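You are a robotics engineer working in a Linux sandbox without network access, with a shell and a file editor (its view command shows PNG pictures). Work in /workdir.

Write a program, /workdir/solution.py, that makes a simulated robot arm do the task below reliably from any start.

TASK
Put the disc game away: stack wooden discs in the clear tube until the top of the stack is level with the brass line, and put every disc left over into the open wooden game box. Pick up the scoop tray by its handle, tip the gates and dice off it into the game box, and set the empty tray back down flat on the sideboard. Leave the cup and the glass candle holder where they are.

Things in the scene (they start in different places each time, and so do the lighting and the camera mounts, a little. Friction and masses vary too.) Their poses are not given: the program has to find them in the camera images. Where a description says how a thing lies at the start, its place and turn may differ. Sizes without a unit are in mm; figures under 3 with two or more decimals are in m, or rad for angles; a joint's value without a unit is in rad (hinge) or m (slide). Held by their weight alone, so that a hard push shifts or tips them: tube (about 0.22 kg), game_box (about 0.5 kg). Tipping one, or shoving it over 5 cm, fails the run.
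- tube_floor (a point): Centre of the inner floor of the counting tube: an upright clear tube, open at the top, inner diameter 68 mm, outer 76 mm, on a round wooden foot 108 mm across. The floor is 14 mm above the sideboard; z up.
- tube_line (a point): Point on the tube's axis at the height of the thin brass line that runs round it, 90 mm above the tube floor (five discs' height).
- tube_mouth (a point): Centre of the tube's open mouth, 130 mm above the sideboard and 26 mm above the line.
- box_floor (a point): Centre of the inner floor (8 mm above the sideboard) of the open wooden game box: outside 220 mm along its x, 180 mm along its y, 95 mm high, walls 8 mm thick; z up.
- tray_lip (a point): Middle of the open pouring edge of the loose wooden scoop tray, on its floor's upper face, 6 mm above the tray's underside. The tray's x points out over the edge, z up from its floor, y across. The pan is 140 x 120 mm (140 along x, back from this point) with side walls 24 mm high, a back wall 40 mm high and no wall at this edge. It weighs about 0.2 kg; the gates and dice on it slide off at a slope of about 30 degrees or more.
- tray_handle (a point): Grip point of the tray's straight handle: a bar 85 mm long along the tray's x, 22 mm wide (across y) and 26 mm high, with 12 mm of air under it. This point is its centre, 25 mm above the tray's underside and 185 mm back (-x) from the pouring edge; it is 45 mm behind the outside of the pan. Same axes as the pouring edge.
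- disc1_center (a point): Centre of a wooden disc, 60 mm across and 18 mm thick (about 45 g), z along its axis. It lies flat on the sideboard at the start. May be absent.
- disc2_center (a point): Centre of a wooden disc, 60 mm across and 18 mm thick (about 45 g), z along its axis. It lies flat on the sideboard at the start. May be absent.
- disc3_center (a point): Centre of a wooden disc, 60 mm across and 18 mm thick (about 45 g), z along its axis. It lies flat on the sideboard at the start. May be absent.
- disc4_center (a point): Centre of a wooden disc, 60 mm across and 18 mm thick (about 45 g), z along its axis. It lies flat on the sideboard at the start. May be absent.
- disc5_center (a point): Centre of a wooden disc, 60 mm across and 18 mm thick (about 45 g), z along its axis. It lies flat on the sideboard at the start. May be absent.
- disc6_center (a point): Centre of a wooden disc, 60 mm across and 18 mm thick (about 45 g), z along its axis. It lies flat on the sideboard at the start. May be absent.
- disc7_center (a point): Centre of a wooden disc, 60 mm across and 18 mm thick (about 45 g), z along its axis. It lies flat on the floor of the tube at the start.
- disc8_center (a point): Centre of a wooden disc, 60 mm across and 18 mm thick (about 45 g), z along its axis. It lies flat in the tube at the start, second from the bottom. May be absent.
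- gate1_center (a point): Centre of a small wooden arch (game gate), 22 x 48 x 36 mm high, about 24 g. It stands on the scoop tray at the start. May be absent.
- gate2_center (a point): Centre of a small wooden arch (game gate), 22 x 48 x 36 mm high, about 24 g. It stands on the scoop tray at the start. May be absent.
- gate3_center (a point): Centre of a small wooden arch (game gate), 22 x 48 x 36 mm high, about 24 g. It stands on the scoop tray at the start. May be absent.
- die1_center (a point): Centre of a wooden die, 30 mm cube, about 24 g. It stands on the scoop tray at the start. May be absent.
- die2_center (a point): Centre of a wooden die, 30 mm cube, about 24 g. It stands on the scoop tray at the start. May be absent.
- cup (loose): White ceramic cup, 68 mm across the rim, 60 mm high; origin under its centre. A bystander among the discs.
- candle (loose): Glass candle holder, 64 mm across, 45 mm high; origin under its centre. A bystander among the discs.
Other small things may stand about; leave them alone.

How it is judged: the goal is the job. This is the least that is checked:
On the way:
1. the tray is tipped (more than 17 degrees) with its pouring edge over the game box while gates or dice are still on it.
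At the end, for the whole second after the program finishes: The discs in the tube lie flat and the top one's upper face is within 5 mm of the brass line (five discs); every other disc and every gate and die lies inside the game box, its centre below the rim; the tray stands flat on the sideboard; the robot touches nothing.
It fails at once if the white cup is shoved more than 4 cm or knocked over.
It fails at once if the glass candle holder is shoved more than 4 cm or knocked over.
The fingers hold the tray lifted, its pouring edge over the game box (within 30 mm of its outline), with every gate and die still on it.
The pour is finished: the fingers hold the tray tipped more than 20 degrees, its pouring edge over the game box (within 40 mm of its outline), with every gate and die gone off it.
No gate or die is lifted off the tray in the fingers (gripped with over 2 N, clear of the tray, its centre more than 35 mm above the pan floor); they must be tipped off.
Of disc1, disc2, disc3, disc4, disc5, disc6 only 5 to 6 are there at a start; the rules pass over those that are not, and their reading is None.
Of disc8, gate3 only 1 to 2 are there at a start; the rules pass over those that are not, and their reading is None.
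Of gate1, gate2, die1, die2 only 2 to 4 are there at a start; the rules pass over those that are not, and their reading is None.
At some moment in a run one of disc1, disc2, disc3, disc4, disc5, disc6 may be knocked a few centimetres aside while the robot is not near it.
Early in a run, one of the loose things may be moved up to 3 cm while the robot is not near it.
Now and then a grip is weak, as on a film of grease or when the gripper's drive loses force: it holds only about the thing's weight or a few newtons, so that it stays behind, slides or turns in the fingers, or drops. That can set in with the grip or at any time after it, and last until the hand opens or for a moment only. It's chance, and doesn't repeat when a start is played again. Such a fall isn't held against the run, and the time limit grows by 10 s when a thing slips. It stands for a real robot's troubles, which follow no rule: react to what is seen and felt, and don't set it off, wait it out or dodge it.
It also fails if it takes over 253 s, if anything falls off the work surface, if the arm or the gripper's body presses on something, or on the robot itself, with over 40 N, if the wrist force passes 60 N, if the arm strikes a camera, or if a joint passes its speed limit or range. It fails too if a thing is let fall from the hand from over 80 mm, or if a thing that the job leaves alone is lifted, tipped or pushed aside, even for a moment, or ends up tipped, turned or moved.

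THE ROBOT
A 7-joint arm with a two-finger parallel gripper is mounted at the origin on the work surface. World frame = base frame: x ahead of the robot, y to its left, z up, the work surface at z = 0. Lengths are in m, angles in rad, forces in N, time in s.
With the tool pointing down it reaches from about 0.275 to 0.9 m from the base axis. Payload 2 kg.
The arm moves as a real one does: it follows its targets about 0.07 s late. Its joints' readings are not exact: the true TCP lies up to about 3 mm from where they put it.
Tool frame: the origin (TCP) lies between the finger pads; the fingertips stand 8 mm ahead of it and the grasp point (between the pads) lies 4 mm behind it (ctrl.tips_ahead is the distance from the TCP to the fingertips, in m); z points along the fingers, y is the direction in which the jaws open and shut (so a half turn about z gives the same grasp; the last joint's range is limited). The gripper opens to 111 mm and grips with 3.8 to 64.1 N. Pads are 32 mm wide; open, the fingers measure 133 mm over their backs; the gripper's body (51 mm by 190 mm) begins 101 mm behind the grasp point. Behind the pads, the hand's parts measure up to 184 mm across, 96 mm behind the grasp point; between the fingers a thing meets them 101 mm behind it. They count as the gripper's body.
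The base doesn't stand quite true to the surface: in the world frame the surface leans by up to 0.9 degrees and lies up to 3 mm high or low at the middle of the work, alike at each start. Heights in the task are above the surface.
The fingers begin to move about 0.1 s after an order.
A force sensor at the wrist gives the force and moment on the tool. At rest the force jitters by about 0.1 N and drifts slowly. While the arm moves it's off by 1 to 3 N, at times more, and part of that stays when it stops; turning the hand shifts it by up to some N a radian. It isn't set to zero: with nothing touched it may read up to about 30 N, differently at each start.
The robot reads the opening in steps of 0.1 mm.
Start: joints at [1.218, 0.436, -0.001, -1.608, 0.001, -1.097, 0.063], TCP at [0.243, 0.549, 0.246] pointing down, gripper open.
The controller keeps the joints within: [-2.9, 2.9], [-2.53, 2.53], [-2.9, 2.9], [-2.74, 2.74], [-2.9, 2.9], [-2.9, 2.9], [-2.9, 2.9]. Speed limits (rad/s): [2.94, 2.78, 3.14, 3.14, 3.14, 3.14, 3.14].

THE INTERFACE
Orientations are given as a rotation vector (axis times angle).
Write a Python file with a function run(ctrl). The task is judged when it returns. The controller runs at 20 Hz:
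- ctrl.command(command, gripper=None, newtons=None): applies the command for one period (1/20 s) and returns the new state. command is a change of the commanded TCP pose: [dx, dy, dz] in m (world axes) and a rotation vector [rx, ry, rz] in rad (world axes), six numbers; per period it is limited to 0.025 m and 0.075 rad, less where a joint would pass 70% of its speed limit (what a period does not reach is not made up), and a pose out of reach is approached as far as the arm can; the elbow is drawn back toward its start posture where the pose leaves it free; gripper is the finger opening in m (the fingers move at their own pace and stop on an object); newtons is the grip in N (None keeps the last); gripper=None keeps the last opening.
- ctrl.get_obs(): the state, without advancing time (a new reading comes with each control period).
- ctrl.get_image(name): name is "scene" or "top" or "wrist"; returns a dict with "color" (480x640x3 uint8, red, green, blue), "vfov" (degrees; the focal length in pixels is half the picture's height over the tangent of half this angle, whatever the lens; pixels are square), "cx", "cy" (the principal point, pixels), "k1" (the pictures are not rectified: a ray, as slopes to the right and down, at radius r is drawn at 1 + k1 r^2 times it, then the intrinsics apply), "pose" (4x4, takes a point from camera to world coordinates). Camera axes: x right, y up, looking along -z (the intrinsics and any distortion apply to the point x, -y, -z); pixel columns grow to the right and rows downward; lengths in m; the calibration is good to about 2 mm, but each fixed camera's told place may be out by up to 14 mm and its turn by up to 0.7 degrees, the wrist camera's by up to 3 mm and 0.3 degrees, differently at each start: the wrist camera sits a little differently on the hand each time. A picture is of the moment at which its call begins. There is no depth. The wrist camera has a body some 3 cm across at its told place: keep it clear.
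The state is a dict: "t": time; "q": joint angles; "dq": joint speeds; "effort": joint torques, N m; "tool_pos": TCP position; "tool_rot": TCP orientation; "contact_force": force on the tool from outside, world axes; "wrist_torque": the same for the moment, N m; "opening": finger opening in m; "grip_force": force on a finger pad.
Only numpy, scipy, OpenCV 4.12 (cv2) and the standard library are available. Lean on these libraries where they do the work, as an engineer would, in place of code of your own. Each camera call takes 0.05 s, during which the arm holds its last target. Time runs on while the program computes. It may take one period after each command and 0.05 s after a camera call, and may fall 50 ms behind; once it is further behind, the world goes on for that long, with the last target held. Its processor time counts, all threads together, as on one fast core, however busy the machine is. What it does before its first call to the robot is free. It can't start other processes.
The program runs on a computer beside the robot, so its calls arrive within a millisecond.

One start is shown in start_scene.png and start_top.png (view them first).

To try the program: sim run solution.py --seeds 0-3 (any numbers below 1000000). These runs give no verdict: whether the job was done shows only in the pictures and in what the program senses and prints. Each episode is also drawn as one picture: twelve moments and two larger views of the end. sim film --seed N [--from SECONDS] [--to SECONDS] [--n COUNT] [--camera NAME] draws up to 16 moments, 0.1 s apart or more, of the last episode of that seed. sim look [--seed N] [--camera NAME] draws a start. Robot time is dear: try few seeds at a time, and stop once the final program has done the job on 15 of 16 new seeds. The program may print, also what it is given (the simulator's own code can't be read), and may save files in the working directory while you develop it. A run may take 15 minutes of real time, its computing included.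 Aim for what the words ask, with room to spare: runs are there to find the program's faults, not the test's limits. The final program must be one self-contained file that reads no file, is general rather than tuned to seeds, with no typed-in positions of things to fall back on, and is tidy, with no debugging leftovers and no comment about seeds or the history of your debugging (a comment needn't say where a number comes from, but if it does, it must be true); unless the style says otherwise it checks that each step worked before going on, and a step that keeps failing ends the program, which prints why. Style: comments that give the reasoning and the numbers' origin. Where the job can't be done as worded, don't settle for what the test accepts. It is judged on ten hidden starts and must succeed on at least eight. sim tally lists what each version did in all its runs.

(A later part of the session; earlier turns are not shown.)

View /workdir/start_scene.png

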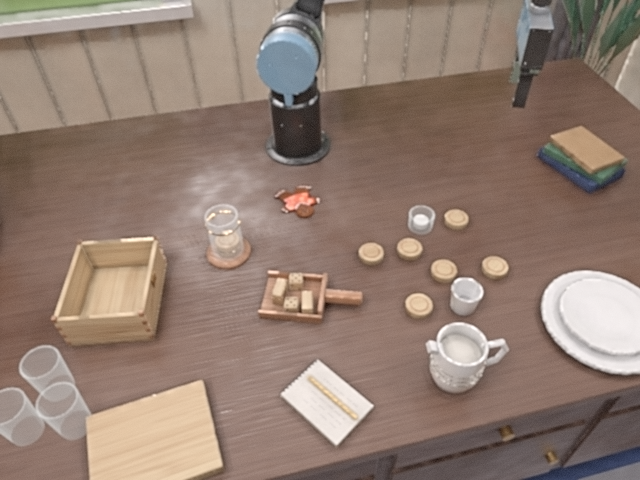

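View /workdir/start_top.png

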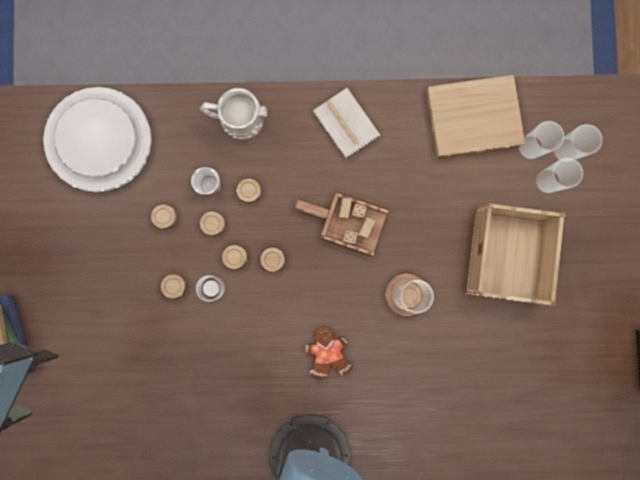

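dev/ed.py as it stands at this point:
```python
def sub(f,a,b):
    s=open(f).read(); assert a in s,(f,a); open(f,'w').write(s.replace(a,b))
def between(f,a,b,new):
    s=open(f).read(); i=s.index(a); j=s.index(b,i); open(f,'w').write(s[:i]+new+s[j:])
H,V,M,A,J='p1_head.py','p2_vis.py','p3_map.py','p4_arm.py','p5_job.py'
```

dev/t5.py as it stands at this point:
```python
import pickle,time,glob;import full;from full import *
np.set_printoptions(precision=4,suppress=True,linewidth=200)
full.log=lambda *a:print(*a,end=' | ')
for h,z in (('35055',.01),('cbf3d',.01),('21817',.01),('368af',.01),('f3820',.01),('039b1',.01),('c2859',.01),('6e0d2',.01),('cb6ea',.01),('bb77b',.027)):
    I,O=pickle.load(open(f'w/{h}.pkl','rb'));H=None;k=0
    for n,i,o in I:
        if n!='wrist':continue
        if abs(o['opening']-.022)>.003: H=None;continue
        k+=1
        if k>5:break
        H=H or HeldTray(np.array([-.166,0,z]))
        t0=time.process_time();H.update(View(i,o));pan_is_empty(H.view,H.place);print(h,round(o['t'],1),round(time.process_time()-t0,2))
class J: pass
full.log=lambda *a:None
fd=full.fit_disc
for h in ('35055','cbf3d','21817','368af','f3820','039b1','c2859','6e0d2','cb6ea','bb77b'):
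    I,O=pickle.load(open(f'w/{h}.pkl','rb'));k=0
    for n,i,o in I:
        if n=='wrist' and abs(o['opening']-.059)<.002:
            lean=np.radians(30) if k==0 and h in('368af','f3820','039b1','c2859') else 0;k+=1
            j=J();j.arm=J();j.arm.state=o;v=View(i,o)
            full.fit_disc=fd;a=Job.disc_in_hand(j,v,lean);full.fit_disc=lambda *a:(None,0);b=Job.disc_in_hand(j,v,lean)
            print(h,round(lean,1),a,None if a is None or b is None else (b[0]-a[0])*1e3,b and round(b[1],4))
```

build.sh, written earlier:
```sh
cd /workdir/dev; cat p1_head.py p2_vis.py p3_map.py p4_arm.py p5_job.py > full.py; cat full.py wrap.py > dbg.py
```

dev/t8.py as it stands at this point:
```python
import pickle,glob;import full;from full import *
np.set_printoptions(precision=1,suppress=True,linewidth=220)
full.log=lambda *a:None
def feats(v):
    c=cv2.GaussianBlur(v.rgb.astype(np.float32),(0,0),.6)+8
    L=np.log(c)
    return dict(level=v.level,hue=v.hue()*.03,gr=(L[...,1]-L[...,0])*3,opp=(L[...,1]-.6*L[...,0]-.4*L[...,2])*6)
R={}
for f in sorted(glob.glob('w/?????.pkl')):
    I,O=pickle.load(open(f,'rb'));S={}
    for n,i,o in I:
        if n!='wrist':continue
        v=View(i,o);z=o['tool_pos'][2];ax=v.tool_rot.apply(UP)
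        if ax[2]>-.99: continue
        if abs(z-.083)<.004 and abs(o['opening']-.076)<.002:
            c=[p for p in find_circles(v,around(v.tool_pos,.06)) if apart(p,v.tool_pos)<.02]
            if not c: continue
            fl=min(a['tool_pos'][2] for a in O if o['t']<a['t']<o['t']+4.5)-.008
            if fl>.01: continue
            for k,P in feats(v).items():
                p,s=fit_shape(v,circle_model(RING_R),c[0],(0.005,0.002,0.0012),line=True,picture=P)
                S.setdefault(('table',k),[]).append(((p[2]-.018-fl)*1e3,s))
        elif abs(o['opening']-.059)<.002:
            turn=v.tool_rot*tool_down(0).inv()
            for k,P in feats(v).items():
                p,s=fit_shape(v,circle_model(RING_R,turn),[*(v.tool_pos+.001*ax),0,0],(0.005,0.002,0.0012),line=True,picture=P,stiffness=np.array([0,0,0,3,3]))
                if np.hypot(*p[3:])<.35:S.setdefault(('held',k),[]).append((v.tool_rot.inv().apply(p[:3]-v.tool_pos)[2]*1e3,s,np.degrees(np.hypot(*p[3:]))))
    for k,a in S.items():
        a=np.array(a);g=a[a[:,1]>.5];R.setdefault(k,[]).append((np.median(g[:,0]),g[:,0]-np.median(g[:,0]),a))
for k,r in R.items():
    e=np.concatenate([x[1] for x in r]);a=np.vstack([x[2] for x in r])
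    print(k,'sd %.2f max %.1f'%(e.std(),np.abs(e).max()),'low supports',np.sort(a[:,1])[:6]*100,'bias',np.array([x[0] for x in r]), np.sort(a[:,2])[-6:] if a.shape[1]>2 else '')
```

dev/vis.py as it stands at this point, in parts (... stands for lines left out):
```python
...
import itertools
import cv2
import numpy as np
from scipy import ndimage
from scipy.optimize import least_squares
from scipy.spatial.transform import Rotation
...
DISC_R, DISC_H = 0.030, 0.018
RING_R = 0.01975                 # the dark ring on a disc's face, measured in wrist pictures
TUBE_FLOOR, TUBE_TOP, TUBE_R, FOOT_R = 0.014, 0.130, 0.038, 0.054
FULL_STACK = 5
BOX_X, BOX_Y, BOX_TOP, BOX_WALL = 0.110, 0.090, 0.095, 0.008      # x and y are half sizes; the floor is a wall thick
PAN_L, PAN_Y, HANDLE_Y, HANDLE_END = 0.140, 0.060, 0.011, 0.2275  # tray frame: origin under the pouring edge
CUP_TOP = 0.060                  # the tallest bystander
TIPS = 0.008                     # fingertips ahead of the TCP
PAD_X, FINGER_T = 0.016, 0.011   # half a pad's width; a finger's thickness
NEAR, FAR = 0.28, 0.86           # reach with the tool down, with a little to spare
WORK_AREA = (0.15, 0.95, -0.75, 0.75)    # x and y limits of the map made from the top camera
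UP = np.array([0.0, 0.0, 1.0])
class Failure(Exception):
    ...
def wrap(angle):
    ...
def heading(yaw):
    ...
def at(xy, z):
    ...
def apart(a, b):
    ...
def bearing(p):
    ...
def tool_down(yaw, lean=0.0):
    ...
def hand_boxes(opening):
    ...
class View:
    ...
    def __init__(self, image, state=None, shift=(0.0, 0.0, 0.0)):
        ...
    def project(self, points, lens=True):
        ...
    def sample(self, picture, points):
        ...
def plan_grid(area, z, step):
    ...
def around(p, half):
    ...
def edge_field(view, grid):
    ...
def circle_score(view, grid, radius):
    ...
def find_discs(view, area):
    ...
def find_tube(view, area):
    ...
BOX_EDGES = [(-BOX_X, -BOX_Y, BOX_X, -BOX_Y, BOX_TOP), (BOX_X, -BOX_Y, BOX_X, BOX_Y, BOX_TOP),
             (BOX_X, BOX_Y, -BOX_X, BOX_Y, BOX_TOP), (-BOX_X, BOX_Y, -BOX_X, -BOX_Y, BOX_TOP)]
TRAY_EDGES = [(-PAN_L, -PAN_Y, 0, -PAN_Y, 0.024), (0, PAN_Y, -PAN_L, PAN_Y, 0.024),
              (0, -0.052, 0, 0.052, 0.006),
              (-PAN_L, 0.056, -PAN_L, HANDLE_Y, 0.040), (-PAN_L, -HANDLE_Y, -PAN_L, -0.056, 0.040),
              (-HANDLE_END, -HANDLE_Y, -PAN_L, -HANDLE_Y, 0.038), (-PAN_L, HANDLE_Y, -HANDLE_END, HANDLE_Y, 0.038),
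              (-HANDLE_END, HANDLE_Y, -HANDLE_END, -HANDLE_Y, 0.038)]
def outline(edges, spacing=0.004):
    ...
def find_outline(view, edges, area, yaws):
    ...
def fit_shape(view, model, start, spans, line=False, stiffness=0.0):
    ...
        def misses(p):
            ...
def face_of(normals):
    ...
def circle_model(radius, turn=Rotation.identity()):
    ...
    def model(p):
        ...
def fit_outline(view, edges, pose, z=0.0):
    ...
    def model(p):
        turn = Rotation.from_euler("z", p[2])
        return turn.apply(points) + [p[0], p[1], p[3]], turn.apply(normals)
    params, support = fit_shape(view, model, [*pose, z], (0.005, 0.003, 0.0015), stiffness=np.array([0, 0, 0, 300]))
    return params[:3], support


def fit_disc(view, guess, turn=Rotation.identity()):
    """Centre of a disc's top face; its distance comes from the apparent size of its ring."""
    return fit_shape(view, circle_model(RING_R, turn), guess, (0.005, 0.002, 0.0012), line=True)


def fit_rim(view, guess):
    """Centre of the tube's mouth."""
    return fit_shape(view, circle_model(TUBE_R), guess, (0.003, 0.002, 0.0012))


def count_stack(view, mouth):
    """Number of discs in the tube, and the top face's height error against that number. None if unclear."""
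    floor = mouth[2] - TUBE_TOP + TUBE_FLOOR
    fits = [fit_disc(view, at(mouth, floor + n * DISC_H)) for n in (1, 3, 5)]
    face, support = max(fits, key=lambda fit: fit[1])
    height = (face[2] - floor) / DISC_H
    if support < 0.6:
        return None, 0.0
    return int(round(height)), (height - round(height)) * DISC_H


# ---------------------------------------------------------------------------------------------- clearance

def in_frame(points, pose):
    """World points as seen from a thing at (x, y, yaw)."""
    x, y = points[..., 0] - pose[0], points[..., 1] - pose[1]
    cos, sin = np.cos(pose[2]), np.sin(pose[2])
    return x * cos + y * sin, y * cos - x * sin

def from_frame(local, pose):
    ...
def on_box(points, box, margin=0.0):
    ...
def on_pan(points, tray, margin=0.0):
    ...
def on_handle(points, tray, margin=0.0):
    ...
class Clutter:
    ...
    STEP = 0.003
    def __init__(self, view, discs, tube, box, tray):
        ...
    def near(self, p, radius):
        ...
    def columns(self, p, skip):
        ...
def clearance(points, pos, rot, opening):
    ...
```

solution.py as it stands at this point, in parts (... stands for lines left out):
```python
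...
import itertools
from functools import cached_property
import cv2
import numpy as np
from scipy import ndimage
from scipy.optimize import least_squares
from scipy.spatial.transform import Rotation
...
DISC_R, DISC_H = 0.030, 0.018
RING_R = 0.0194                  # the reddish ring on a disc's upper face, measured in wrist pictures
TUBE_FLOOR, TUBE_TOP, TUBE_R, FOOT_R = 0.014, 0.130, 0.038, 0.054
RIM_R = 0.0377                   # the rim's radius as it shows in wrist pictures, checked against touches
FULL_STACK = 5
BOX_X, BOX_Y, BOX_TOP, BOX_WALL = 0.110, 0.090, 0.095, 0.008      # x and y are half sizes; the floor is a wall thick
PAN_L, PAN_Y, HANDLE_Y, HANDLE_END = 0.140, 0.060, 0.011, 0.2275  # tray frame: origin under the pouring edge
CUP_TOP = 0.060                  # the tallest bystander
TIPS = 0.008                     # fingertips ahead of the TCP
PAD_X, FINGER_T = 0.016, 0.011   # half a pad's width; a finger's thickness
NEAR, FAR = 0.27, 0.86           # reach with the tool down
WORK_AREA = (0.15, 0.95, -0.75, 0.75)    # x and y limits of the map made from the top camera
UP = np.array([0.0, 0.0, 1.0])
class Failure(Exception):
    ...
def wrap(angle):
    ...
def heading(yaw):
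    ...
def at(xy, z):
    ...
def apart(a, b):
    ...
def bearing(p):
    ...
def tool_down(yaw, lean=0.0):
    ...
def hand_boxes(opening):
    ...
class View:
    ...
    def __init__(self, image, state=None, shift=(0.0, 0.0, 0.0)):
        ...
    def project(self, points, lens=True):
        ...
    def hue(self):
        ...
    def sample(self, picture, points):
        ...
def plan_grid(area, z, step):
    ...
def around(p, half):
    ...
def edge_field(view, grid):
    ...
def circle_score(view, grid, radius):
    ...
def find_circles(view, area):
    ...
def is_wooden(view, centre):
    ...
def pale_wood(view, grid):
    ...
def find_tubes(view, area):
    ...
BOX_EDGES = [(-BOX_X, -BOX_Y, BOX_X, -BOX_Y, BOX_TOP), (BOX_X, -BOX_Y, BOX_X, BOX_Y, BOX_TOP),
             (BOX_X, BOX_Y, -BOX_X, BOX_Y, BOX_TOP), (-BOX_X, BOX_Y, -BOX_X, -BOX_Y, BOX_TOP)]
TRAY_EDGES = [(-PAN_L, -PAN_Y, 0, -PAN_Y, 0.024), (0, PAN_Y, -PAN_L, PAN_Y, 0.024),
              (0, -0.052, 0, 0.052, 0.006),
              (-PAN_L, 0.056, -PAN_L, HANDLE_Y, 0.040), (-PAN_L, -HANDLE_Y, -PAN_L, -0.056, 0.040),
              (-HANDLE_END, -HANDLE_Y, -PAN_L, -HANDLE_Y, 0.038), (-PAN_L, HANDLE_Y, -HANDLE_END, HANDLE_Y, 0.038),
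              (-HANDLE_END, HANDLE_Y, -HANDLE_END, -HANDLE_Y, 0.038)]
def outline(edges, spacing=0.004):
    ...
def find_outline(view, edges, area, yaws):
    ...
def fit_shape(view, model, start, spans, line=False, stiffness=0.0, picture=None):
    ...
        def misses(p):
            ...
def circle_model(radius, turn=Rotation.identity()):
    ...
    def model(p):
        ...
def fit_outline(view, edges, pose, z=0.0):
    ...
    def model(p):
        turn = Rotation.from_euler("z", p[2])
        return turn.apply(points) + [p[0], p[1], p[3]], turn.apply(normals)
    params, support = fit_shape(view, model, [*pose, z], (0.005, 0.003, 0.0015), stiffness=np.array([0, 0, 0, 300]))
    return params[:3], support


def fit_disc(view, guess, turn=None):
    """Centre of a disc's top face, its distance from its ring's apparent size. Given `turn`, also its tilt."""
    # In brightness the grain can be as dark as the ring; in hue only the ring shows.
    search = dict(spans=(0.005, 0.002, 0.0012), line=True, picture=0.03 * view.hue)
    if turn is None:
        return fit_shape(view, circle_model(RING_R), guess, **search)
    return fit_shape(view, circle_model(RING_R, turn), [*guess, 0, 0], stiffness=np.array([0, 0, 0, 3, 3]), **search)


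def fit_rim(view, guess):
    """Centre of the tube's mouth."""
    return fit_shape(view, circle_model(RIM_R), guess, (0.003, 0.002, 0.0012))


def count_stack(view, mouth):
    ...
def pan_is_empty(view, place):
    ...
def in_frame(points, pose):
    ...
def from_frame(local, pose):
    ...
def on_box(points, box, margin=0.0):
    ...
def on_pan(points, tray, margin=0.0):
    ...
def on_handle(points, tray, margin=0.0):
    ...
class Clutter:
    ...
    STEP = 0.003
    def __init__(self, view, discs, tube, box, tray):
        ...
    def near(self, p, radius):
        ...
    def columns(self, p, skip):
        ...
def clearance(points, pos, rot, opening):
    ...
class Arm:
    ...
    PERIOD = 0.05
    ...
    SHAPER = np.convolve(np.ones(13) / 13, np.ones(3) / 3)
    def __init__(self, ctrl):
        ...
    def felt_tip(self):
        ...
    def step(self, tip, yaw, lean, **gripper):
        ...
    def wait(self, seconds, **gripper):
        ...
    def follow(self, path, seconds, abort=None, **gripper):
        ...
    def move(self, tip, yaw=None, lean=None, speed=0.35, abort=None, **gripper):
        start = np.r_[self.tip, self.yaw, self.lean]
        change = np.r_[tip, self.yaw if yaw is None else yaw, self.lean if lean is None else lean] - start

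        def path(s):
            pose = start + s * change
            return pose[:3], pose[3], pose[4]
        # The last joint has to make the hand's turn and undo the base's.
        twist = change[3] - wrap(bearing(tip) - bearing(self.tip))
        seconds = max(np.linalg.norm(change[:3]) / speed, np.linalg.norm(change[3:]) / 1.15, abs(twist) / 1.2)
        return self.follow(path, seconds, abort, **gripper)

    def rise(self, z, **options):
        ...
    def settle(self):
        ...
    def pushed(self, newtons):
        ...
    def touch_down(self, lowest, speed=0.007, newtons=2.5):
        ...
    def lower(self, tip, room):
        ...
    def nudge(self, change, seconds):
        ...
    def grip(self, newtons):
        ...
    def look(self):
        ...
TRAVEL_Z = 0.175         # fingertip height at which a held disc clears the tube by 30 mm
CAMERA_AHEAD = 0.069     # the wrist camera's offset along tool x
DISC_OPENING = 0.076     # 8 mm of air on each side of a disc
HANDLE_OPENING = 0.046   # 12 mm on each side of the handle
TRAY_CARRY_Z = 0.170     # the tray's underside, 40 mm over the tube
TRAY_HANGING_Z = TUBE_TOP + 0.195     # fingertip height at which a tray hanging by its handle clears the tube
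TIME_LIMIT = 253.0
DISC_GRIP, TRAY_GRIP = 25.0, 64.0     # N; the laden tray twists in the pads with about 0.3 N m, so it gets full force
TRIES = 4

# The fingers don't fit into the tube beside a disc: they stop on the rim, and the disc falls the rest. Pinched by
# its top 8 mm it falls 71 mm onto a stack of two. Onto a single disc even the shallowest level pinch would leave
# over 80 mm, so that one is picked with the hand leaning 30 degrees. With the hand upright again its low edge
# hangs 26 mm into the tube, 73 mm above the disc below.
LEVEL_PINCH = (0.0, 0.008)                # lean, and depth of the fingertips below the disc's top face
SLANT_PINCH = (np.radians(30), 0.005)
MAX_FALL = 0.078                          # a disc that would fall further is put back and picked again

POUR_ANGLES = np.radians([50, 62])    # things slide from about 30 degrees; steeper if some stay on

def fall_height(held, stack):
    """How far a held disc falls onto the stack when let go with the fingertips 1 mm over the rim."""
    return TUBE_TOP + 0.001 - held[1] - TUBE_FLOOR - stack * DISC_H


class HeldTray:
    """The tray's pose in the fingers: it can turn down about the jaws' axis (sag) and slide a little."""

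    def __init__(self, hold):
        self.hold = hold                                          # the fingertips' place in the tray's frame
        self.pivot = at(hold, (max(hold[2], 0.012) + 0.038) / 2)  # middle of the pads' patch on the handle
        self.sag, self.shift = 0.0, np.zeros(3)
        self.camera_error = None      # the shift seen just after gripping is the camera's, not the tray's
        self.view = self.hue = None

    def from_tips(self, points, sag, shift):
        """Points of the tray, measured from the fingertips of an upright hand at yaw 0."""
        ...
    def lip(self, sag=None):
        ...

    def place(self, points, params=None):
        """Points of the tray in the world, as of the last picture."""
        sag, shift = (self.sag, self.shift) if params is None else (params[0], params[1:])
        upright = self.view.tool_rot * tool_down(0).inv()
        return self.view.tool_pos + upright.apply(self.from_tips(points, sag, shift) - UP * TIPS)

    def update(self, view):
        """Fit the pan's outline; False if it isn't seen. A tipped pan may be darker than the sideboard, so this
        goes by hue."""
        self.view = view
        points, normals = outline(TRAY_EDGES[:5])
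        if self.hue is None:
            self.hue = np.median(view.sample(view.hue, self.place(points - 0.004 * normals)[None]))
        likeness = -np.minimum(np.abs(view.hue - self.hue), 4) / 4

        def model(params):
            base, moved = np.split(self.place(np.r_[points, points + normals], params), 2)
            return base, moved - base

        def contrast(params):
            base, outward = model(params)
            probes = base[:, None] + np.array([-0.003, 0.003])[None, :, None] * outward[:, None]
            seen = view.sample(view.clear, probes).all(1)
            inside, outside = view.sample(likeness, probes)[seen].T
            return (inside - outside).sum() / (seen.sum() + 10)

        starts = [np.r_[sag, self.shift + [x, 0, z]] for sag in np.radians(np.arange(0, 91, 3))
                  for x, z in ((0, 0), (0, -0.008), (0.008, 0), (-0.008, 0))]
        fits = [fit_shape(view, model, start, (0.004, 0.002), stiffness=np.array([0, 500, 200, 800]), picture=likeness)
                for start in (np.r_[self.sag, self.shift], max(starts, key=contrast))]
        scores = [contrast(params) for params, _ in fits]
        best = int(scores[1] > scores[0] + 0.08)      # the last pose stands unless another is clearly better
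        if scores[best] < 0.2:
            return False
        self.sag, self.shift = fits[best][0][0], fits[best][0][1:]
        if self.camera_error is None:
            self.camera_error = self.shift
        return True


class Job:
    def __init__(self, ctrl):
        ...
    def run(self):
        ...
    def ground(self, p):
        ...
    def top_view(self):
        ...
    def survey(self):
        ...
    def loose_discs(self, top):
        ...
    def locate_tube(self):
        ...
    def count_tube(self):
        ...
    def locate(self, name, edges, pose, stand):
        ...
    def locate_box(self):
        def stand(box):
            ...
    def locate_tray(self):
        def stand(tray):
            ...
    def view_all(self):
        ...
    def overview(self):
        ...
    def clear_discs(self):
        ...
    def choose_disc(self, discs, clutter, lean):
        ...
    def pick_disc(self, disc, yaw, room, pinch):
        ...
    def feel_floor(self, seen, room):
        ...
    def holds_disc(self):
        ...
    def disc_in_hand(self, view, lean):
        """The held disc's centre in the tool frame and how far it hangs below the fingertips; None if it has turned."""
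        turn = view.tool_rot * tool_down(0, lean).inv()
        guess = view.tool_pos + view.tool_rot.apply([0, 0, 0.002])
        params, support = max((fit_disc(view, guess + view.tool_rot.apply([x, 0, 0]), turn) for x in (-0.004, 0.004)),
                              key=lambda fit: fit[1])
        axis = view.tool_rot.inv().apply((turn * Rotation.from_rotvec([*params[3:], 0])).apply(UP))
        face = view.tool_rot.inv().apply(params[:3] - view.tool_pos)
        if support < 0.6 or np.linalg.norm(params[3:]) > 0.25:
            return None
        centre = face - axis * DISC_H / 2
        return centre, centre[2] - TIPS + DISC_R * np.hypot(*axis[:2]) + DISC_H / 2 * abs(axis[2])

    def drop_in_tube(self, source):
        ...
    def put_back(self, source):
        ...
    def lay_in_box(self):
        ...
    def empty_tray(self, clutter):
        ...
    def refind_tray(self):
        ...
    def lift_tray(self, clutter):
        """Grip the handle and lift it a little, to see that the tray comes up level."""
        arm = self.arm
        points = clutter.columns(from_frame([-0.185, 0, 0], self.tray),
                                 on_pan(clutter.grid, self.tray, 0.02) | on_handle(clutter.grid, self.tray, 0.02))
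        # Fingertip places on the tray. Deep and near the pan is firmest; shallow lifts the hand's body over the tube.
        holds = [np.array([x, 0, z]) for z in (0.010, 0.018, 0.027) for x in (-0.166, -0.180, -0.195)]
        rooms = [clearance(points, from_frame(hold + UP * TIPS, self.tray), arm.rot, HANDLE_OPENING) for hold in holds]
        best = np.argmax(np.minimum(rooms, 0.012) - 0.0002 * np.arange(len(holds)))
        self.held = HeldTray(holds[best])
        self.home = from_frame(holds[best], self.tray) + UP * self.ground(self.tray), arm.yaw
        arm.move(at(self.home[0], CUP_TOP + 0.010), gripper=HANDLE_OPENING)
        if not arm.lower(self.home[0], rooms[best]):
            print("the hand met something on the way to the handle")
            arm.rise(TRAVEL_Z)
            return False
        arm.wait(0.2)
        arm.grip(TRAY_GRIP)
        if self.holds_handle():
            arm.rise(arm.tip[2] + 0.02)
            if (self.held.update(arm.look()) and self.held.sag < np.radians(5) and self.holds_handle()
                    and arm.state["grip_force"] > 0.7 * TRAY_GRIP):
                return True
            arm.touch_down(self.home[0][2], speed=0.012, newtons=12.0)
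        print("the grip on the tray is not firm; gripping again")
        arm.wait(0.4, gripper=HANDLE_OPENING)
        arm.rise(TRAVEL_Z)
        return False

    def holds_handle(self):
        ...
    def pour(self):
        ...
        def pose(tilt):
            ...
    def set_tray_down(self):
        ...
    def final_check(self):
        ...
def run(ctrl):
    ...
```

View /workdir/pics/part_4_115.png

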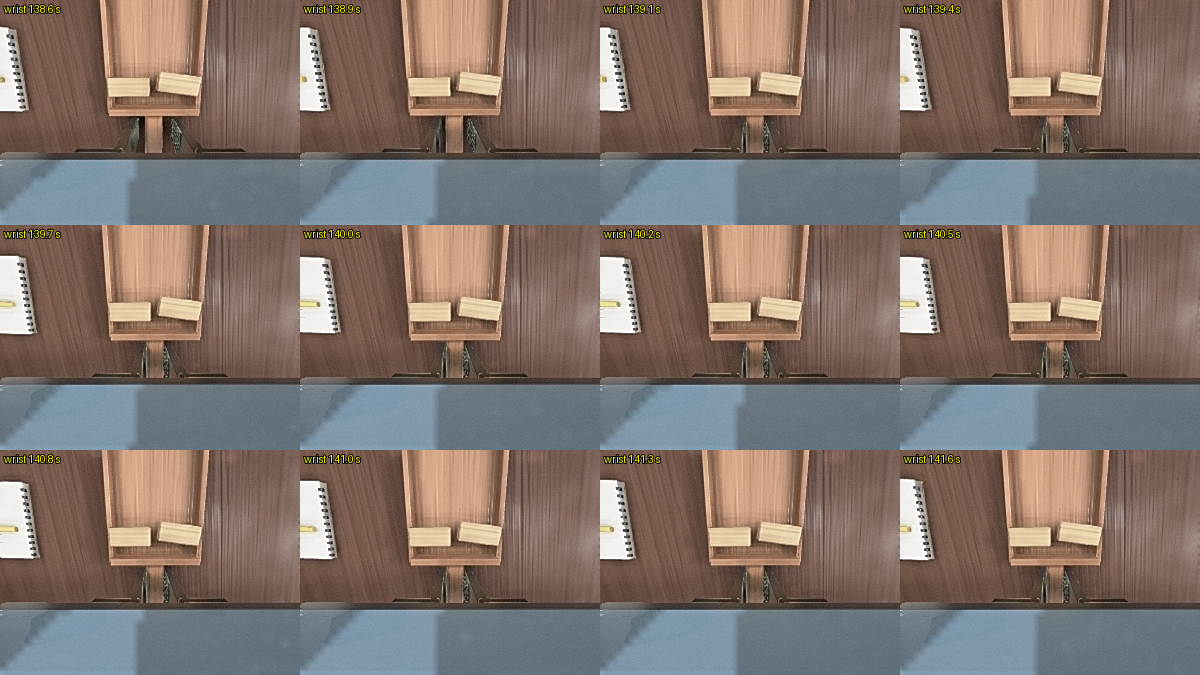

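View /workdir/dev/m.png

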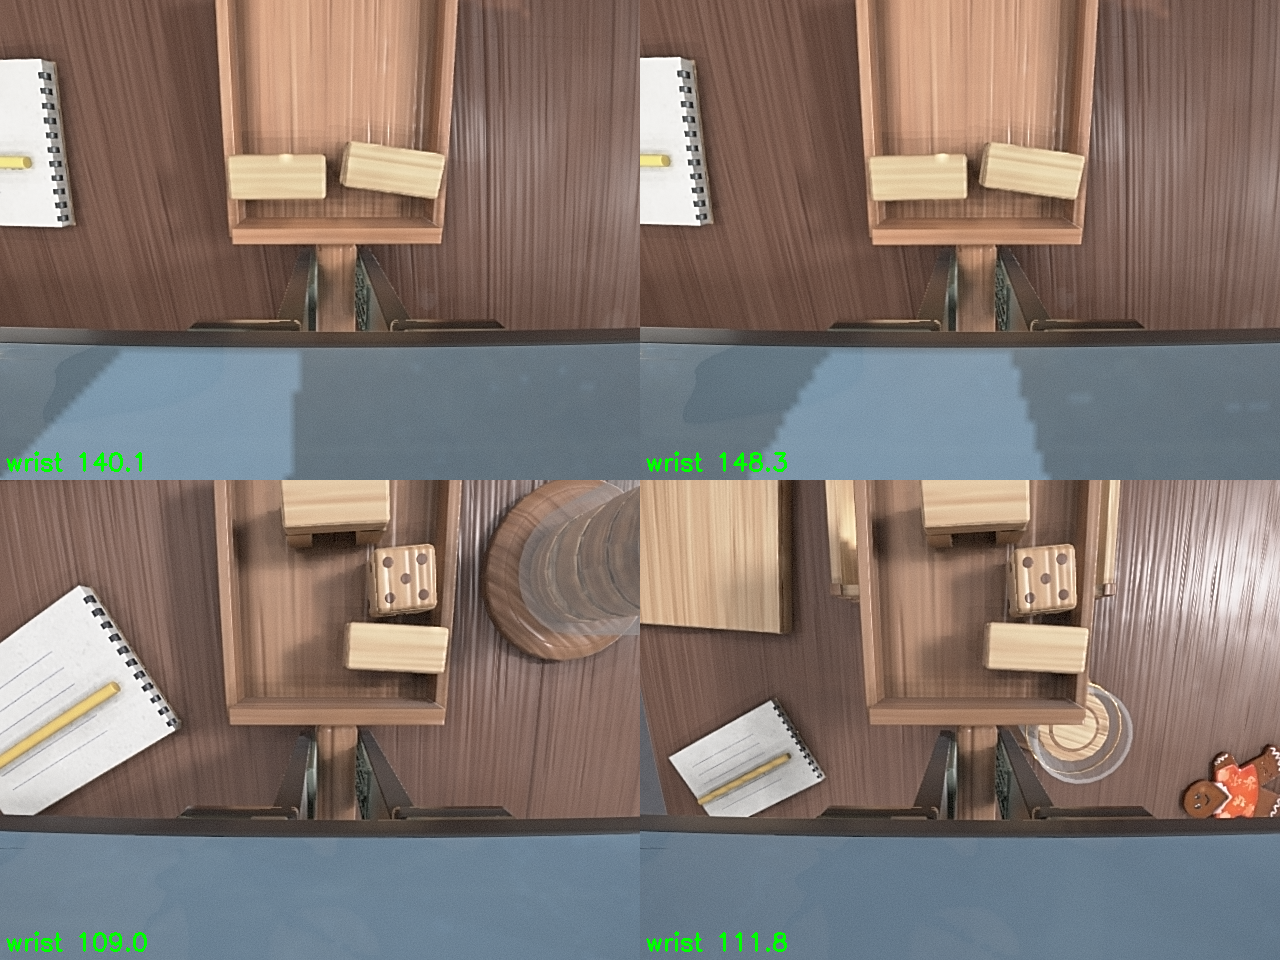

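```bash
cd /workdir/dev; (cat dbg.py; cat <<'E'
def trials(s):
    global DISC_GRIP
    for lean,depth,N in [(30,5,25),(35,8,25),(35,8,50),(30,5,55),(35,6.5,40),(30,8,40),(35,8,12)]:
        DISC_GRIP=N; pinch=(np.radians(lean),depth/1e3)
        if (lean,depth,N)==(30,5,25):
            discs,clutter=s.overview(); ch=s.choose_disc(discs,clutter,pinch[0])
        print('TRIAL',lean,depth,N)
        p=s.pick_disc(*ch,pinch)
        if p is None: continue
        s.arm.move(s.arm.tip,bearing(s.arm.tip),0.0)
        for k in range(2):
            h=s.disc_in_hand(s.arm.look(),pinch[0]); print('    fall',h and round(fall_height(h,1),4))
            if k==0: s.arm.wait(4)
        s.put_back(p[0]); ch=(p[0][0],)+ch[1:]
    raise Failure('end')
Job.clear_discs=trials
E
) > i1.py; cd ..; sim run dev/i1.py --seeds 111,114 > dev/o1.txt; grep -E 'seed|TRIAL|held|fall|grip|the d' dev/o1.txt
cd dev; python3 - <<'E'
from ed import *
between(J,"    def update(self, view):","class Job",'''    def model(self, params):
        """The pan's outline and its normals for these (sag, shift)."""
        points, normals = outline(TRAY_EDGES[:5])
        base, moved = np.split(self.place(np.r_[points, points + normals], params), 2)
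        return base, moved - base

    def update(self, view):
        """Fit the pan's outline; False if it isn't seen."""
        self.view = view
        last = np.r_[self.sag, self.shift]
        if self.hue is None:
            points, normals = self.model(last)
            self.hue = np.median(view.sample(view.hue, (points - 0.004 * normals)[None]))
        params, support = fit_shape(view, self.model, last, (0.004, 0.002, 0.0015), stiffness=self.STIFFNESS)
        log('sag', np.degrees(params[0]), params[1:], support)
        if support < 0.7:
            params = self.search(view, params)
            if params is None:
                return False
        self.sag, self.shift = params[0], params[1:]
        if self.camera_error is None:
            self.camera_error = self.shift
        return True

    def search(self, view, near):
        """Try all sags, by hue: that is good to a few degrees only, but a hanging pan may be darker than the
        sideboard. The pose `near` stands unless another is clearly better."""
        likeness = -np.minimum(np.abs(view.hue - self.hue), 4) / 4

        def contrast(params):
            base, outward = self.model(params)
            probes = base[:, None] + np.array([-0.003, 0.003])[None, :, None] * outward[:, None]
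            seen = view.sample(view.clear, probes).all(1)
            inside, outside = view.sample(likeness, probes)[seen].T
            return (inside - outside).sum() / (seen.sum() + 10)

        start = max((np.r_[sag, self.shift + [x, 0, z]] for sag in np.radians(np.arange(0, 91, 3))
                     for x, z in ((0, 0), (0, -0.008), (0.008, 0), (-0.008, 0))), key=contrast)
        other, _ = fit_shape(view, self.model, start, (0.004, 0.002), stiffness=self.STIFFNESS, picture=likeness)
        log('sagother', np.degrees(other[0]), contrast(other), contrast(near))
        best = other if contrast(other) > contrast(near) + 0.15 else near
        return best if contrast(best) > 0.2 else None


''')
sub(J,"        points, normals = outline(TRAY_EDGES[:5])\n        base, moved","        points, normals = self.PAN\n        base, moved")
sub(J,'''and slide a little."""

''','''and slide a little."""

    PAN = outline(TRAY_EDGES[:5])
    STIFFNESS = np.array([0, 400, 200, 600])      # sliding is less likely than turning

''')
sub(J,"arm.rise(arm.tip[2] + 0.02)\n            if (self.held.update(arm.look()) and self.held.sag < np.radians(5)","arm.rise(arm.tip[2] + 0.03)      # an edge that stays behind then shows as 10 degrees of sag\n            if (self.held.update(arm.look()) and self.held.sag < np.radians(6)")
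E
sh build.sh; cat > t5.py <<'E'
import pickle,time,glob;import full;from full import *
np.set_printoptions(precision=4,suppress=True,linewidth=200)
L=[]
full.log=lambda n,*a:L.append('%s%.1f(%.2f)'%('' if n=='sag' else '->',a[0],a[-1]) if n=='sag' else '[o%.0f %.2f %.2f]'%a)
for f in sorted(glob.glob('w/?????.pkl')):
    I,O=pickle.load(open(f,'rb'));H=None;k=0;L.clear();h=f[2:7]
    for n,i,o in I:
        if n!='wrist':continue
        if abs(o['opening']-.022)>.003: H=None;continue
        if Rotation.from_rotvec(o['tool_rot']).apply(UP)[2]>-.99: continue
        k+=1
        if k>5:break
        H=H or HeldTray(np.array([-.195 if h=='3ae47' else -.166,0,.027 if h=='bb77b' else .01]))
        if not H.update(View(i,o)):L.append('LOST')
    if L:print(h,*L)
E
python3 t5.py
```

```text
seed 111: ran (162.41 s, 2.26 s of it while the program computed)
    TRIAL 30 5 25
      [16.5] grip 0.0589 24.9993 [ 0.0002 -0.      0.0133]
      [20.1] held [0.0014 0.0017 0.0041] [-1.2197 -1.1649] 1.0 0.0589 24.9994
        fall 0.0726
      [24.4] held [0.0011 0.0016 0.0034] [ -3.5856 -20.2238] 1.0 0.0589 24.9994
        fall None
    TRIAL 35 8 25
      [37.9] grip 0.0593 25.0002 [0.0001 0.0002 0.0099]
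      [41.6] held [0.004  0.0017 0.0006] [-0.0571 -0.7215] 0.9917 0.0593 25.0002
        fall 0.0746
      [45.8] held [0.004  0.0017 0.0005] [-0.7133 -0.5782] 1.0 0.0593 24.9993
        fall 0.0747
    TRIAL 35 8 50
      [59.4] grip 0.0589 50.9585 [0.0003 0.0001 0.0093]
      [63.0] held [0.0022 0.0017 0.0038] [ -2.8582 -25.8192] 1.0 0.0589 50.0
        fall None
      [67.3] held [ 0.0045  0.0017 -0.0001] [-0.1082  0.4314] 1.0 0.0589 50.0002
        fall 0.075
    TRIAL 30 5 55
      [80.8] grip 0.0583 54.9997 [0.0001 0.     0.0132]
      [84.5] held [0.0015 0.0017 0.0038] [-0.7496 -1.573 ] 1.0 0.0583 54.9988
        fall 0.0731
      [88.7] held [0.0012 0.0017 0.0029] [ -2.2553 -21.4848] 1.0 0.0583 54.9999
        fall None
    TRIAL 35 6.5 40
      [102.2] grip 0.0588 40.0007 [0.0001 0.0001 0.0115]
      [105.9] held [0.0017 0.0017 0.0028] [ -3.4398 -29.5981] 1.0 0.0588 40.0001
        fall None
      [110.1] held [0.002  0.0016 0.0018] [ -3.8268 -30.6825] 1.0 0.0588 39.9993
        fall None
    TRIAL 30 8 40
      [123.5] grip 0.0589 39.9998 [0.0001 0.     0.01  ]
      [127.2] held [0.0024 0.0017 0.0011] [ -2.9571 -19.561 ] 1.0 0.0589 40.0
        fall None
      [131.4] held [0.0023 0.0016 0.0011] [ -5.5434 -20.4959] 1.0 0.0589 39.9993
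        fall None
    TRIAL 35 8 12
      [144.8] grip 0.0595 12.0002 [0.0002 0.0001 0.0098]
      [148.5] held [0.003  0.0016 0.0012] [ -5.3625 -28.8992] 1.0 0.0595 11.9997
        fall None
      [152.7] held [0.0031 0.0017 0.0005] [ -4.6114 -31.3586] 1.0 0.0595 11.9999
        fall None
seed 114: ran (159.32 s, 2.32 s of it while the program computed)
    TRIAL 30 5 25
      [17.0] grip 0.0589 24.9976 [-0.      0.      0.0129]
      [20.4] held [0.0019 0.0011 0.0049] [-1.141  -0.8948] 1.0 0.0589 24.9974
        fall 0.0717
      [24.6] held [0.0012 0.0011 0.0053] [  0.0469 -19.4914] 1.0 0.0589 24.9973
        fall None
    TRIAL 35 8 25
      [37.8] grip 0.0592 24.9959 [0.0001 0.0001 0.01  ]
      [41.3] held [0.0037 0.001  0.0027] [-2.4977 -0.9652] 1.0 0.0592 24.9957
        fall 0.0726
      [45.5] held [0.0036 0.001  0.0028] [-2.4462 -0.9634] 1.0 0.0592 24.9955
        fall 0.0725
    TRIAL 35 8 50
      [58.7] grip 0.0588 49.9955 [0.0001 0.0001 0.01  ]
      [62.1] held [0.0036 0.001  0.0028] [-2.4546 -0.8661] 1.0 0.0588 49.995
        fall 0.0724
      [66.4] held [0.0037 0.001  0.0025] [-2.0147 -0.4377] 1.0 0.0588 49.995
        fall 0.0727
    TRIAL 30 5 55
      [79.6] grip 0.0582 54.9981 [ 0.0002 -0.      0.0134]
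      [83.0] held [0.0008 0.0011 0.0054] [ -0.8248 -19.8061] 1.0 0.0582 54.9966
        fall None
      [87.2] held [-0.0003  0.0011  0.0092] [ -3.0861 -11.6851] 1.0 0.0582 54.997
        fall 0.0712
    TRIAL 35 6.5 40
      [100.4] grip 0.0588 39.9968 [ 0.0001 -0.      0.0117]
      [103.8] held [0.0026 0.001  0.0042] [-2.6669 -1.108 ] 1.0 0.0588 39.9962
        fall 0.0711
      [108.1] held [0.0026 0.001  0.0041] [-1.9878 -1.1964] 1.0 0.0588 39.996
        fall 0.0712
    TRIAL 30 8 40
      [121.2] grip 0.0589 39.9977 [-0.   -0.    0.01]
      [124.6] held [0.0031 0.0011 0.0026] [-2.181 -0.597] 1.0 0.0594 13.5079
        fall 0.0739
      [128.9] held [0.0031 0.0011 0.0026] [-2.0482 -0.148 ] 1.0 0.0594 13.5075
        fall 0.0739
    TRIAL 35 8 12
      [142.3] grip 0.0595 11.9971 [0.0002 0.0001 0.01  ]
      [145.7] held [0.0037 0.001  0.0025] [-1.971 -0.791] 1.0 0.0595 11.9971
        fall 0.0728
      [150.0] held [0.0038 0.001  0.0024] [-2.0094 -0.6497] 1.0 0.0595 11.9968
        fall 0.0728
seed 111 drawn, picture: /workdir/pics/film_62_111.png
seed 114 drawn, picture: /workdir/pics/film_62_114.png
039b1 -0.7(0.82) -1.0(0.79) 0.4(0.99) 0.5(0.94)
21817 -0.2(0.96) 0.1(0.78) 5.7(0.54) [o12 0.68 0.37] 11.8(0.78)
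35055 2.8(1.00) 3.0(0.81) 3.4(0.85)
3508f -0.3(0.95) -0.4(0.61) [o-1 0.69 0.69] 0.2(0.91) -0.1(0.78)
368af -0.1(0.97) -0.1(0.95) 0.2(0.85) 0.4(0.84)
3ae47 -0.4(0.98) -0.4(0.77) 0.1(0.95) -0.2(0.85)
419f6 -1.3(0.84) -1.1(0.77) -0.3(0.96) 0.4(0.61) [o1 0.70 0.70]
5bb77 0.2(1.00) 0.2(0.76) 0.8(0.96) 0.9(0.83)
6a8cf -0.9(0.87) -1.2(0.79) -0.2(0.97) 0.1(0.70) [o0 0.76 0.76]
6c174 -0.4(0.91) 2.2(0.67) [o1 0.60 0.61] 8.1(0.45) [o59 0.37 -0.03] 57.2(0.81)
6e0d2 -0.3(0.93) -0.2(0.89) 0.5(0.63) [o0 0.51 0.49] 0.7(0.77) 0.8(0.77)
adb91 -0.6(0.92) -0.5(1.00) -0.6(0.99) -0.7(0.97)
bb77b -0.4(0.95) 1.5(0.88) 1.6(0.79) 3.7(0.86) 3.8(0.86)
c2859 -0.3(0.96) 0.4(0.92) 0.9(0.91) 0.3(0.97)
cb6ea -0.4(0.96) -0.3(1.00) -0.2(0.93) 0.2(0.92) 0.2(0.96)
cbf3d 5.8(0.69) [o6 0.53 0.43] -0.5(0.99) -0.1(0.91) 0.1(0.20) [o44 0.61 0.01] 45.9(0.28) [o58 0.65 0.07]
ce75d 0.2(0.86) -0.1(0.92) 0.5(0.87) 0.4(0.71)
e4d2b -0.4(0.93) -0.5(0.61) [o1 0.72 0.62] -0.2(0.83) 0.0(0.83)
f3820 -0.2(0.88) -0.2(0.68) [o-2 0.57 0.57] 0.3(0.88) 0.6(0.80)
f42cb -0.8(0.88) 7.3(0.44) [o-0 0.69 0.51] 0.6(1.00) 0.5(0.84)
```

```bash
cd /workdir/dev; python3 - <<'E'
from ed import *
between(V,"def fit_disc","def fit_rim",'''def fit_disc(view, guess, turn=Rotation.identity()):
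    """Centre of the top face of a disc turned by `turn`; its distance comes from its ring's apparent size."""
    # In brightness the grain can be as dark as the ring; in hue only the ring shows.
    return fit_shape(view, circle_model(RING_R, turn), guess, (0.005, 0.002, 0.0012), line=True, picture=0.03 * view.hue)


def fit_tilted_disc(view, guess, turn):
    """As fit_disc, with the tilt away from `turn` as two more parameters. A circle looks the same when its tilt is
    mirrored about the line of sight, so the tilt is freed only once the fit is close."""
    centre, _ = fit_disc(view, guess, turn)
    return fit_shape(view, circle_model(RING_R, turn), [*centre, 0, 0], (0.0015, 0.0012), line=True,
                     stiffness=np.array([0, 0, 0, 6, 6]), picture=0.03 * view.hue)


def shows_front_side(view, face, turn):
    """Whether a held disc's side wall shows beyond the edge of its face that is nearest the camera."""
    angle = np.linspace(-0.6, 0.6, 25)
    spokes = turn.apply(np.c_[np.cos(angle), np.sin(angle), 0 * angle])
    own, beyond = np.median(view.sample(view.hue, np.array([face + r * spokes for r in (0.026, 0.0325)])), axis=1)
    log('side', own, beyond)
    return abs(own - beyond) < 8      # degrees; the sideboard is some 15 redder


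''')
between(J,"        params, support = max((fit_disc(view, guess + view","        axis = view.tool_rot",'''        starts = [guess + view.tool_rot.apply([x, 0, 0]) for x in (-0.002, 0.005)]
        params, support = max((fit_tilted_disc(view, start, turn) for start in starts), key=lambda fit: fit[1])
''')
sub(J,'''        if support < 0.6 or np.linalg.norm(params[3:]) > 0.25:
            return None
''','''        # A slanted disc that has swung back to level has the same ring, mirrored; but then its side wall shows.
        if support < 0.7 or np.linalg.norm(params[3:]) > 0.25 or (lean and shows_front_side(view, params[:3], turn)):
            return None
''')
between(J,"# over 80 mm, so that one","MAX_FALL",'''# over 80 mm, so that one is picked with the hand leaning 35 degrees. With the hand upright again its low edge
# hangs 26 mm into the tube, 73 mm above the disc below.
LEVEL_PINCH = (0.0, 0.008)                # lean, and depth of the fingertips below the disc's top face
SLANT_PINCH = (np.radians(35), 0.007)
''')
sub(A,'''        # The last joint has to make the hand's turn and undo the base's.
        twist = change[3] - wrap(bearing(tip) - bearing(self.tip))
''','''        # The last joint has to make the hand's turn and undo the base's, which also swings round when the hand leans.
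        twist = abs(change[3] - wrap(bearing(tip) - bearing(self.tip))) + 1.5 * abs(change[4] * np.sin(start[3] - bearing(tip)))
''')
sub(A,'''        twist = abs(change[3] - wrap(bearing(tip) - bearing(self.tip))) + 1.5 * abs(change[4] * np.sin(start[3] - bearing(tip)))
''','''        twist = abs(change[3] - wrap(bearing(tip) - bearing(self.tip))) + 1.5 * abs(change[4])
''')
sub(A,"abs(twist) / 1.2","twist / 1.2")
E
sh build.sh; cat > t10.py <<'E'
import pickle,glob,re;import full;from full import *
np.set_printoptions(precision=1,suppress=True,linewidth=220)
L=[];full.log=lambda n,*a:L.append((n,a))
class J: pass
leans=[30,35,35,30,35,30,35];lev=[]
for f in sorted(glob.glob('w/?????.pkl')):
    I,O=pickle.load(open(f,'rb'));h=f[2:7];k=0;last=0;out=[]
    for n,i,o in I:
        if n!='wrist':continue
        if abs(o['opening']-.076)<.002: last=np.arccos(-Rotation.from_rotvec(o['tool_rot']).apply(UP)[2]);last=0 if last<.1 else last
        if abs(o['opening']-.059)<.002:
            j=J();j.arm=J();j.arm.state=o;v=View(i,o);L.clear();r=Job.disc_in_hand(j,v,last);a=L[0][1]
            if last: print(h,round(np.degrees(last)),a[0]*1e3,a[1],round(a[2],2),np.array(L[-1][1]) if len(L)>1 else '',r and round(fall_height(r,1)*1e3,1))
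            else:
                L.clear();r2=Job.disc_in_hand(j,v,np.radians(35))
                lev.append((np.hypot(*a[1]),a[2],r is None,r2 is not None,r and fall_height(r,2) or 0))
lev=np.array(lev,float);print(len(lev),'level: tilt',np.sort(lev[:,0])[-6:],'support',np.sort(lev[:,1])[:4]*100,'rejected',lev[:,2].sum(),'accepted as slanted',lev[:,3].sum(),'fall on two',np.sort(lev[:,4])[[0,-1]]*1e3)
E
python3 t10.py
```

```text
039b1 30 [2.2 1.2 4.5] [ 0.  -0.9] 1.0 [29.6 15.4] 72.2
32acf 30 [1.  0.9 6.5] [ 0.2 -3.8] 1.0 [40.6 18. ] 71.1
368af 30 [2.9 0.5 3.4] [ 0.4 -2.1] 1.0 [37.9 17.8] 73.6
5b568 30 [1.9 1.1 5. ] [-1.4 -0.8] 1.0 [32.  15.6] 71.7
5b568 30 [1.9 1.1 5.1] [-2.1 -0.6] 1.0 [32.2 15.5] 71.5
5b568 35 [3.7 1.1 2.7] [-2.5 -0.8] 1.0 [32.  15.4] 72.5
5b568 35 [3.6 1.  2.8] [-1.5 -1.1] 1.0 [32.  15.5] 72.5
5b568 35 [3.6 1.  2.8] [-1.8 -1.1] 1.0 [31.8 15.4] 72.5
5b568 35 [3.7 1.  2.4] [-1.6 -0.3] 1.0 [31.8 15.5] 72.7
5b568 30 [1.5 1.  5.2] [-1.8 -0.5] 1.0 [32.2 15.5] 71.3
5b568 30 [1.3 1.  5.5] [-1.5 -1. ] 1.0 [32.3 15.5] 71.2
5b568 35 [2.7 1.  4.1] [-2.  -0.9] 1.0 [32.  15.5] 71.1
5b568 35 [2.5 1.  4.4] [-1.8 -1.4] 1.0 [31.9 15.3] 71.0
5b568 30 [3.1 1.1 2.4] [-1.9 -0.3] 1.0 [32.6 15.4] 74.1
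5b568 30 [3.1 1.1 2.6] [-1.7 -0.5] 1.0 [32.6 15.5] 73.9
5b568 35 [3.7 1.  2.4] [-1.6 -0.8] 1.0 [32.2 15.4] 72.8
5b568 35 [3.7 1.  2.6] [-1.7 -0.8] 1.0 [32.2 15.5] 72.7
82bfe 30 [1.6 1.7 3.6] [-0.8 -0.3] 1.0 [29.4 17.9] 72.9
82bfe 30 [1.8 1.7 3.3] [-0.8 -0.2] 1.0 [29.5 18.4] 73.2
82bfe 35 [4.  1.7 0.6] [ 0.  -0.7] 0.99 [29.7 18.3] 74.6
82bfe 35 [4.  1.7 0.5] [-0.4 -0.7] 1.0 [29.7 18.3] 74.7
82bfe 35 [4.2 1.7 0.4] [-0.7 -0.8] 1.0 [29.8 18. ] 74.8
82bfe 35 [ 4.5  1.7 -0.1] [-0.1  0.5] 1.0 [29.6 18.2] 75.0
82bfe 30 [1.5 1.7 3.9] [-1.  -1.5] 1.0 [29.6 18.1] 73.0
82bfe 30 [2.  1.7 2.6] [-1.1  1.6] 1.0 [29.5 18.1] 73.3
82bfe 35 [2.7 1.7 2.7] [-0.8 -0.9] 1.0 [29.7 18.1] 72.6
82bfe 35 [2.9 1.7 2.1] [-0.1 -0.8] 1.0 [29.7 18.3] 73.2
82bfe 30 [3.2 1.8 0.7] [-1.  -0.6] 1.0 [29.4 18.3] 75.9
82bfe 30 [3.1 1.8 0.7] [ 1.2 -0.1] 1.0 [29.5 18.2] 75.7
82bfe 35 [4.  1.7 0.8] [ 0.4 -1.5] 1.0 [29.8 18.3] 74.6
82bfe 35 [4.3 1.8 0.2] [0.5 0.3] 1.0 [29.7 18.5] 74.8
8cfe0 30 [2.4 0.5 4.3] [-1.1 -1.4] 1.0 [35.  15.8] 72.5
c2859 30 [ 0.7 -0.8  6.7] [-0.6 -2. ] 1.0 [34.6 16.5] 70.4
f3820 30 [0.8 2.3 6.8] [ 0.6 -2.7] 1.0 [32.7 16.7] 70.4
63 level: tilt [1.5 1.6 1.6 1.7 1.7 2. ] support [ 97.3  99.1  99.2 100. ] rejected 0.0 accepted as slanted 23.0 fall on two [64.7 71.7]
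```

```bash
cd /workdir/dev; python3 - <<'E'
from ed import *
between(V,"    own, beyond = ","def fit_rim",'''    beyond = np.median(view.sample(view.hue, (face + (DISC_R + 0.002) * spokes)[None]))
    sideboard = np.median(view.hue[view.clear > 0])      # it fills most of the picture
    log('side', beyond - sideboard)
    return beyond > sideboard + 5


''')
s=open('t10.py').read()
s=s.replace("                lev.append(","                S.append(L[-1][1][0] if len(L)>1 else np.nan)\n                lev.append(").replace("lev=[]","lev=[];S=[]").replace("if last: print(h,round(np.degrees(last)),a[0]*1e3,a[1],round(a[2],2),np.array(L[-1][1]) if len(L)>1 else '',r and round(fall_height(r,1)*1e3,1))","if last: T.append(L[-1][1][0])").replace("S=[]","S=[];T=[]")
open('t10.py','w').write(s+"print('slant',np.sort(T));print('level',np.sort(S))\n")
E
sh build.sh; python3 t10.py
```

```text
63 level: tilt [1.5 1.6 1.6 1.7 1.7 2. ] support [ 97.3  99.1  99.2 100. ] rejected 0.0 accepted as slanted 0.0 fall on two [64.7 71.7]
slant [-0.2  0.3  0.3  0.3  0.3  0.3  0.3  0.4  0.4  0.4  0.4  0.4  0.4  0.5  0.6  0.6  0.6  0.8  0.8  0.8  0.8  0.9  0.9  1.   1.   1.   1.   1.   1.   1.1  1.1  1.1  1.2  1.2]
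level [ 5.4  5.6  6.   6.1  7.   7.1  7.2  7.2  7.2  8.   8.   8.   8.   8.2  8.3  8.3  8.4  8.4  8.5  8.5  8.6  8.7  8.7  8.8  8.8  8.8  9.   9.   9.1  9.1  9.1  9.1  9.2  9.2  9.5  9.6  9.6  9.7  9.8  9.9 10.  10.1 10.1
 10.2 10.3 10.3 10.4 10.5 10.6 10.7 10.7 11.3 11.3 11.3 11.3 11.3 11.4 11.5 11.7 11.7 11.9 12.  12.1]
```

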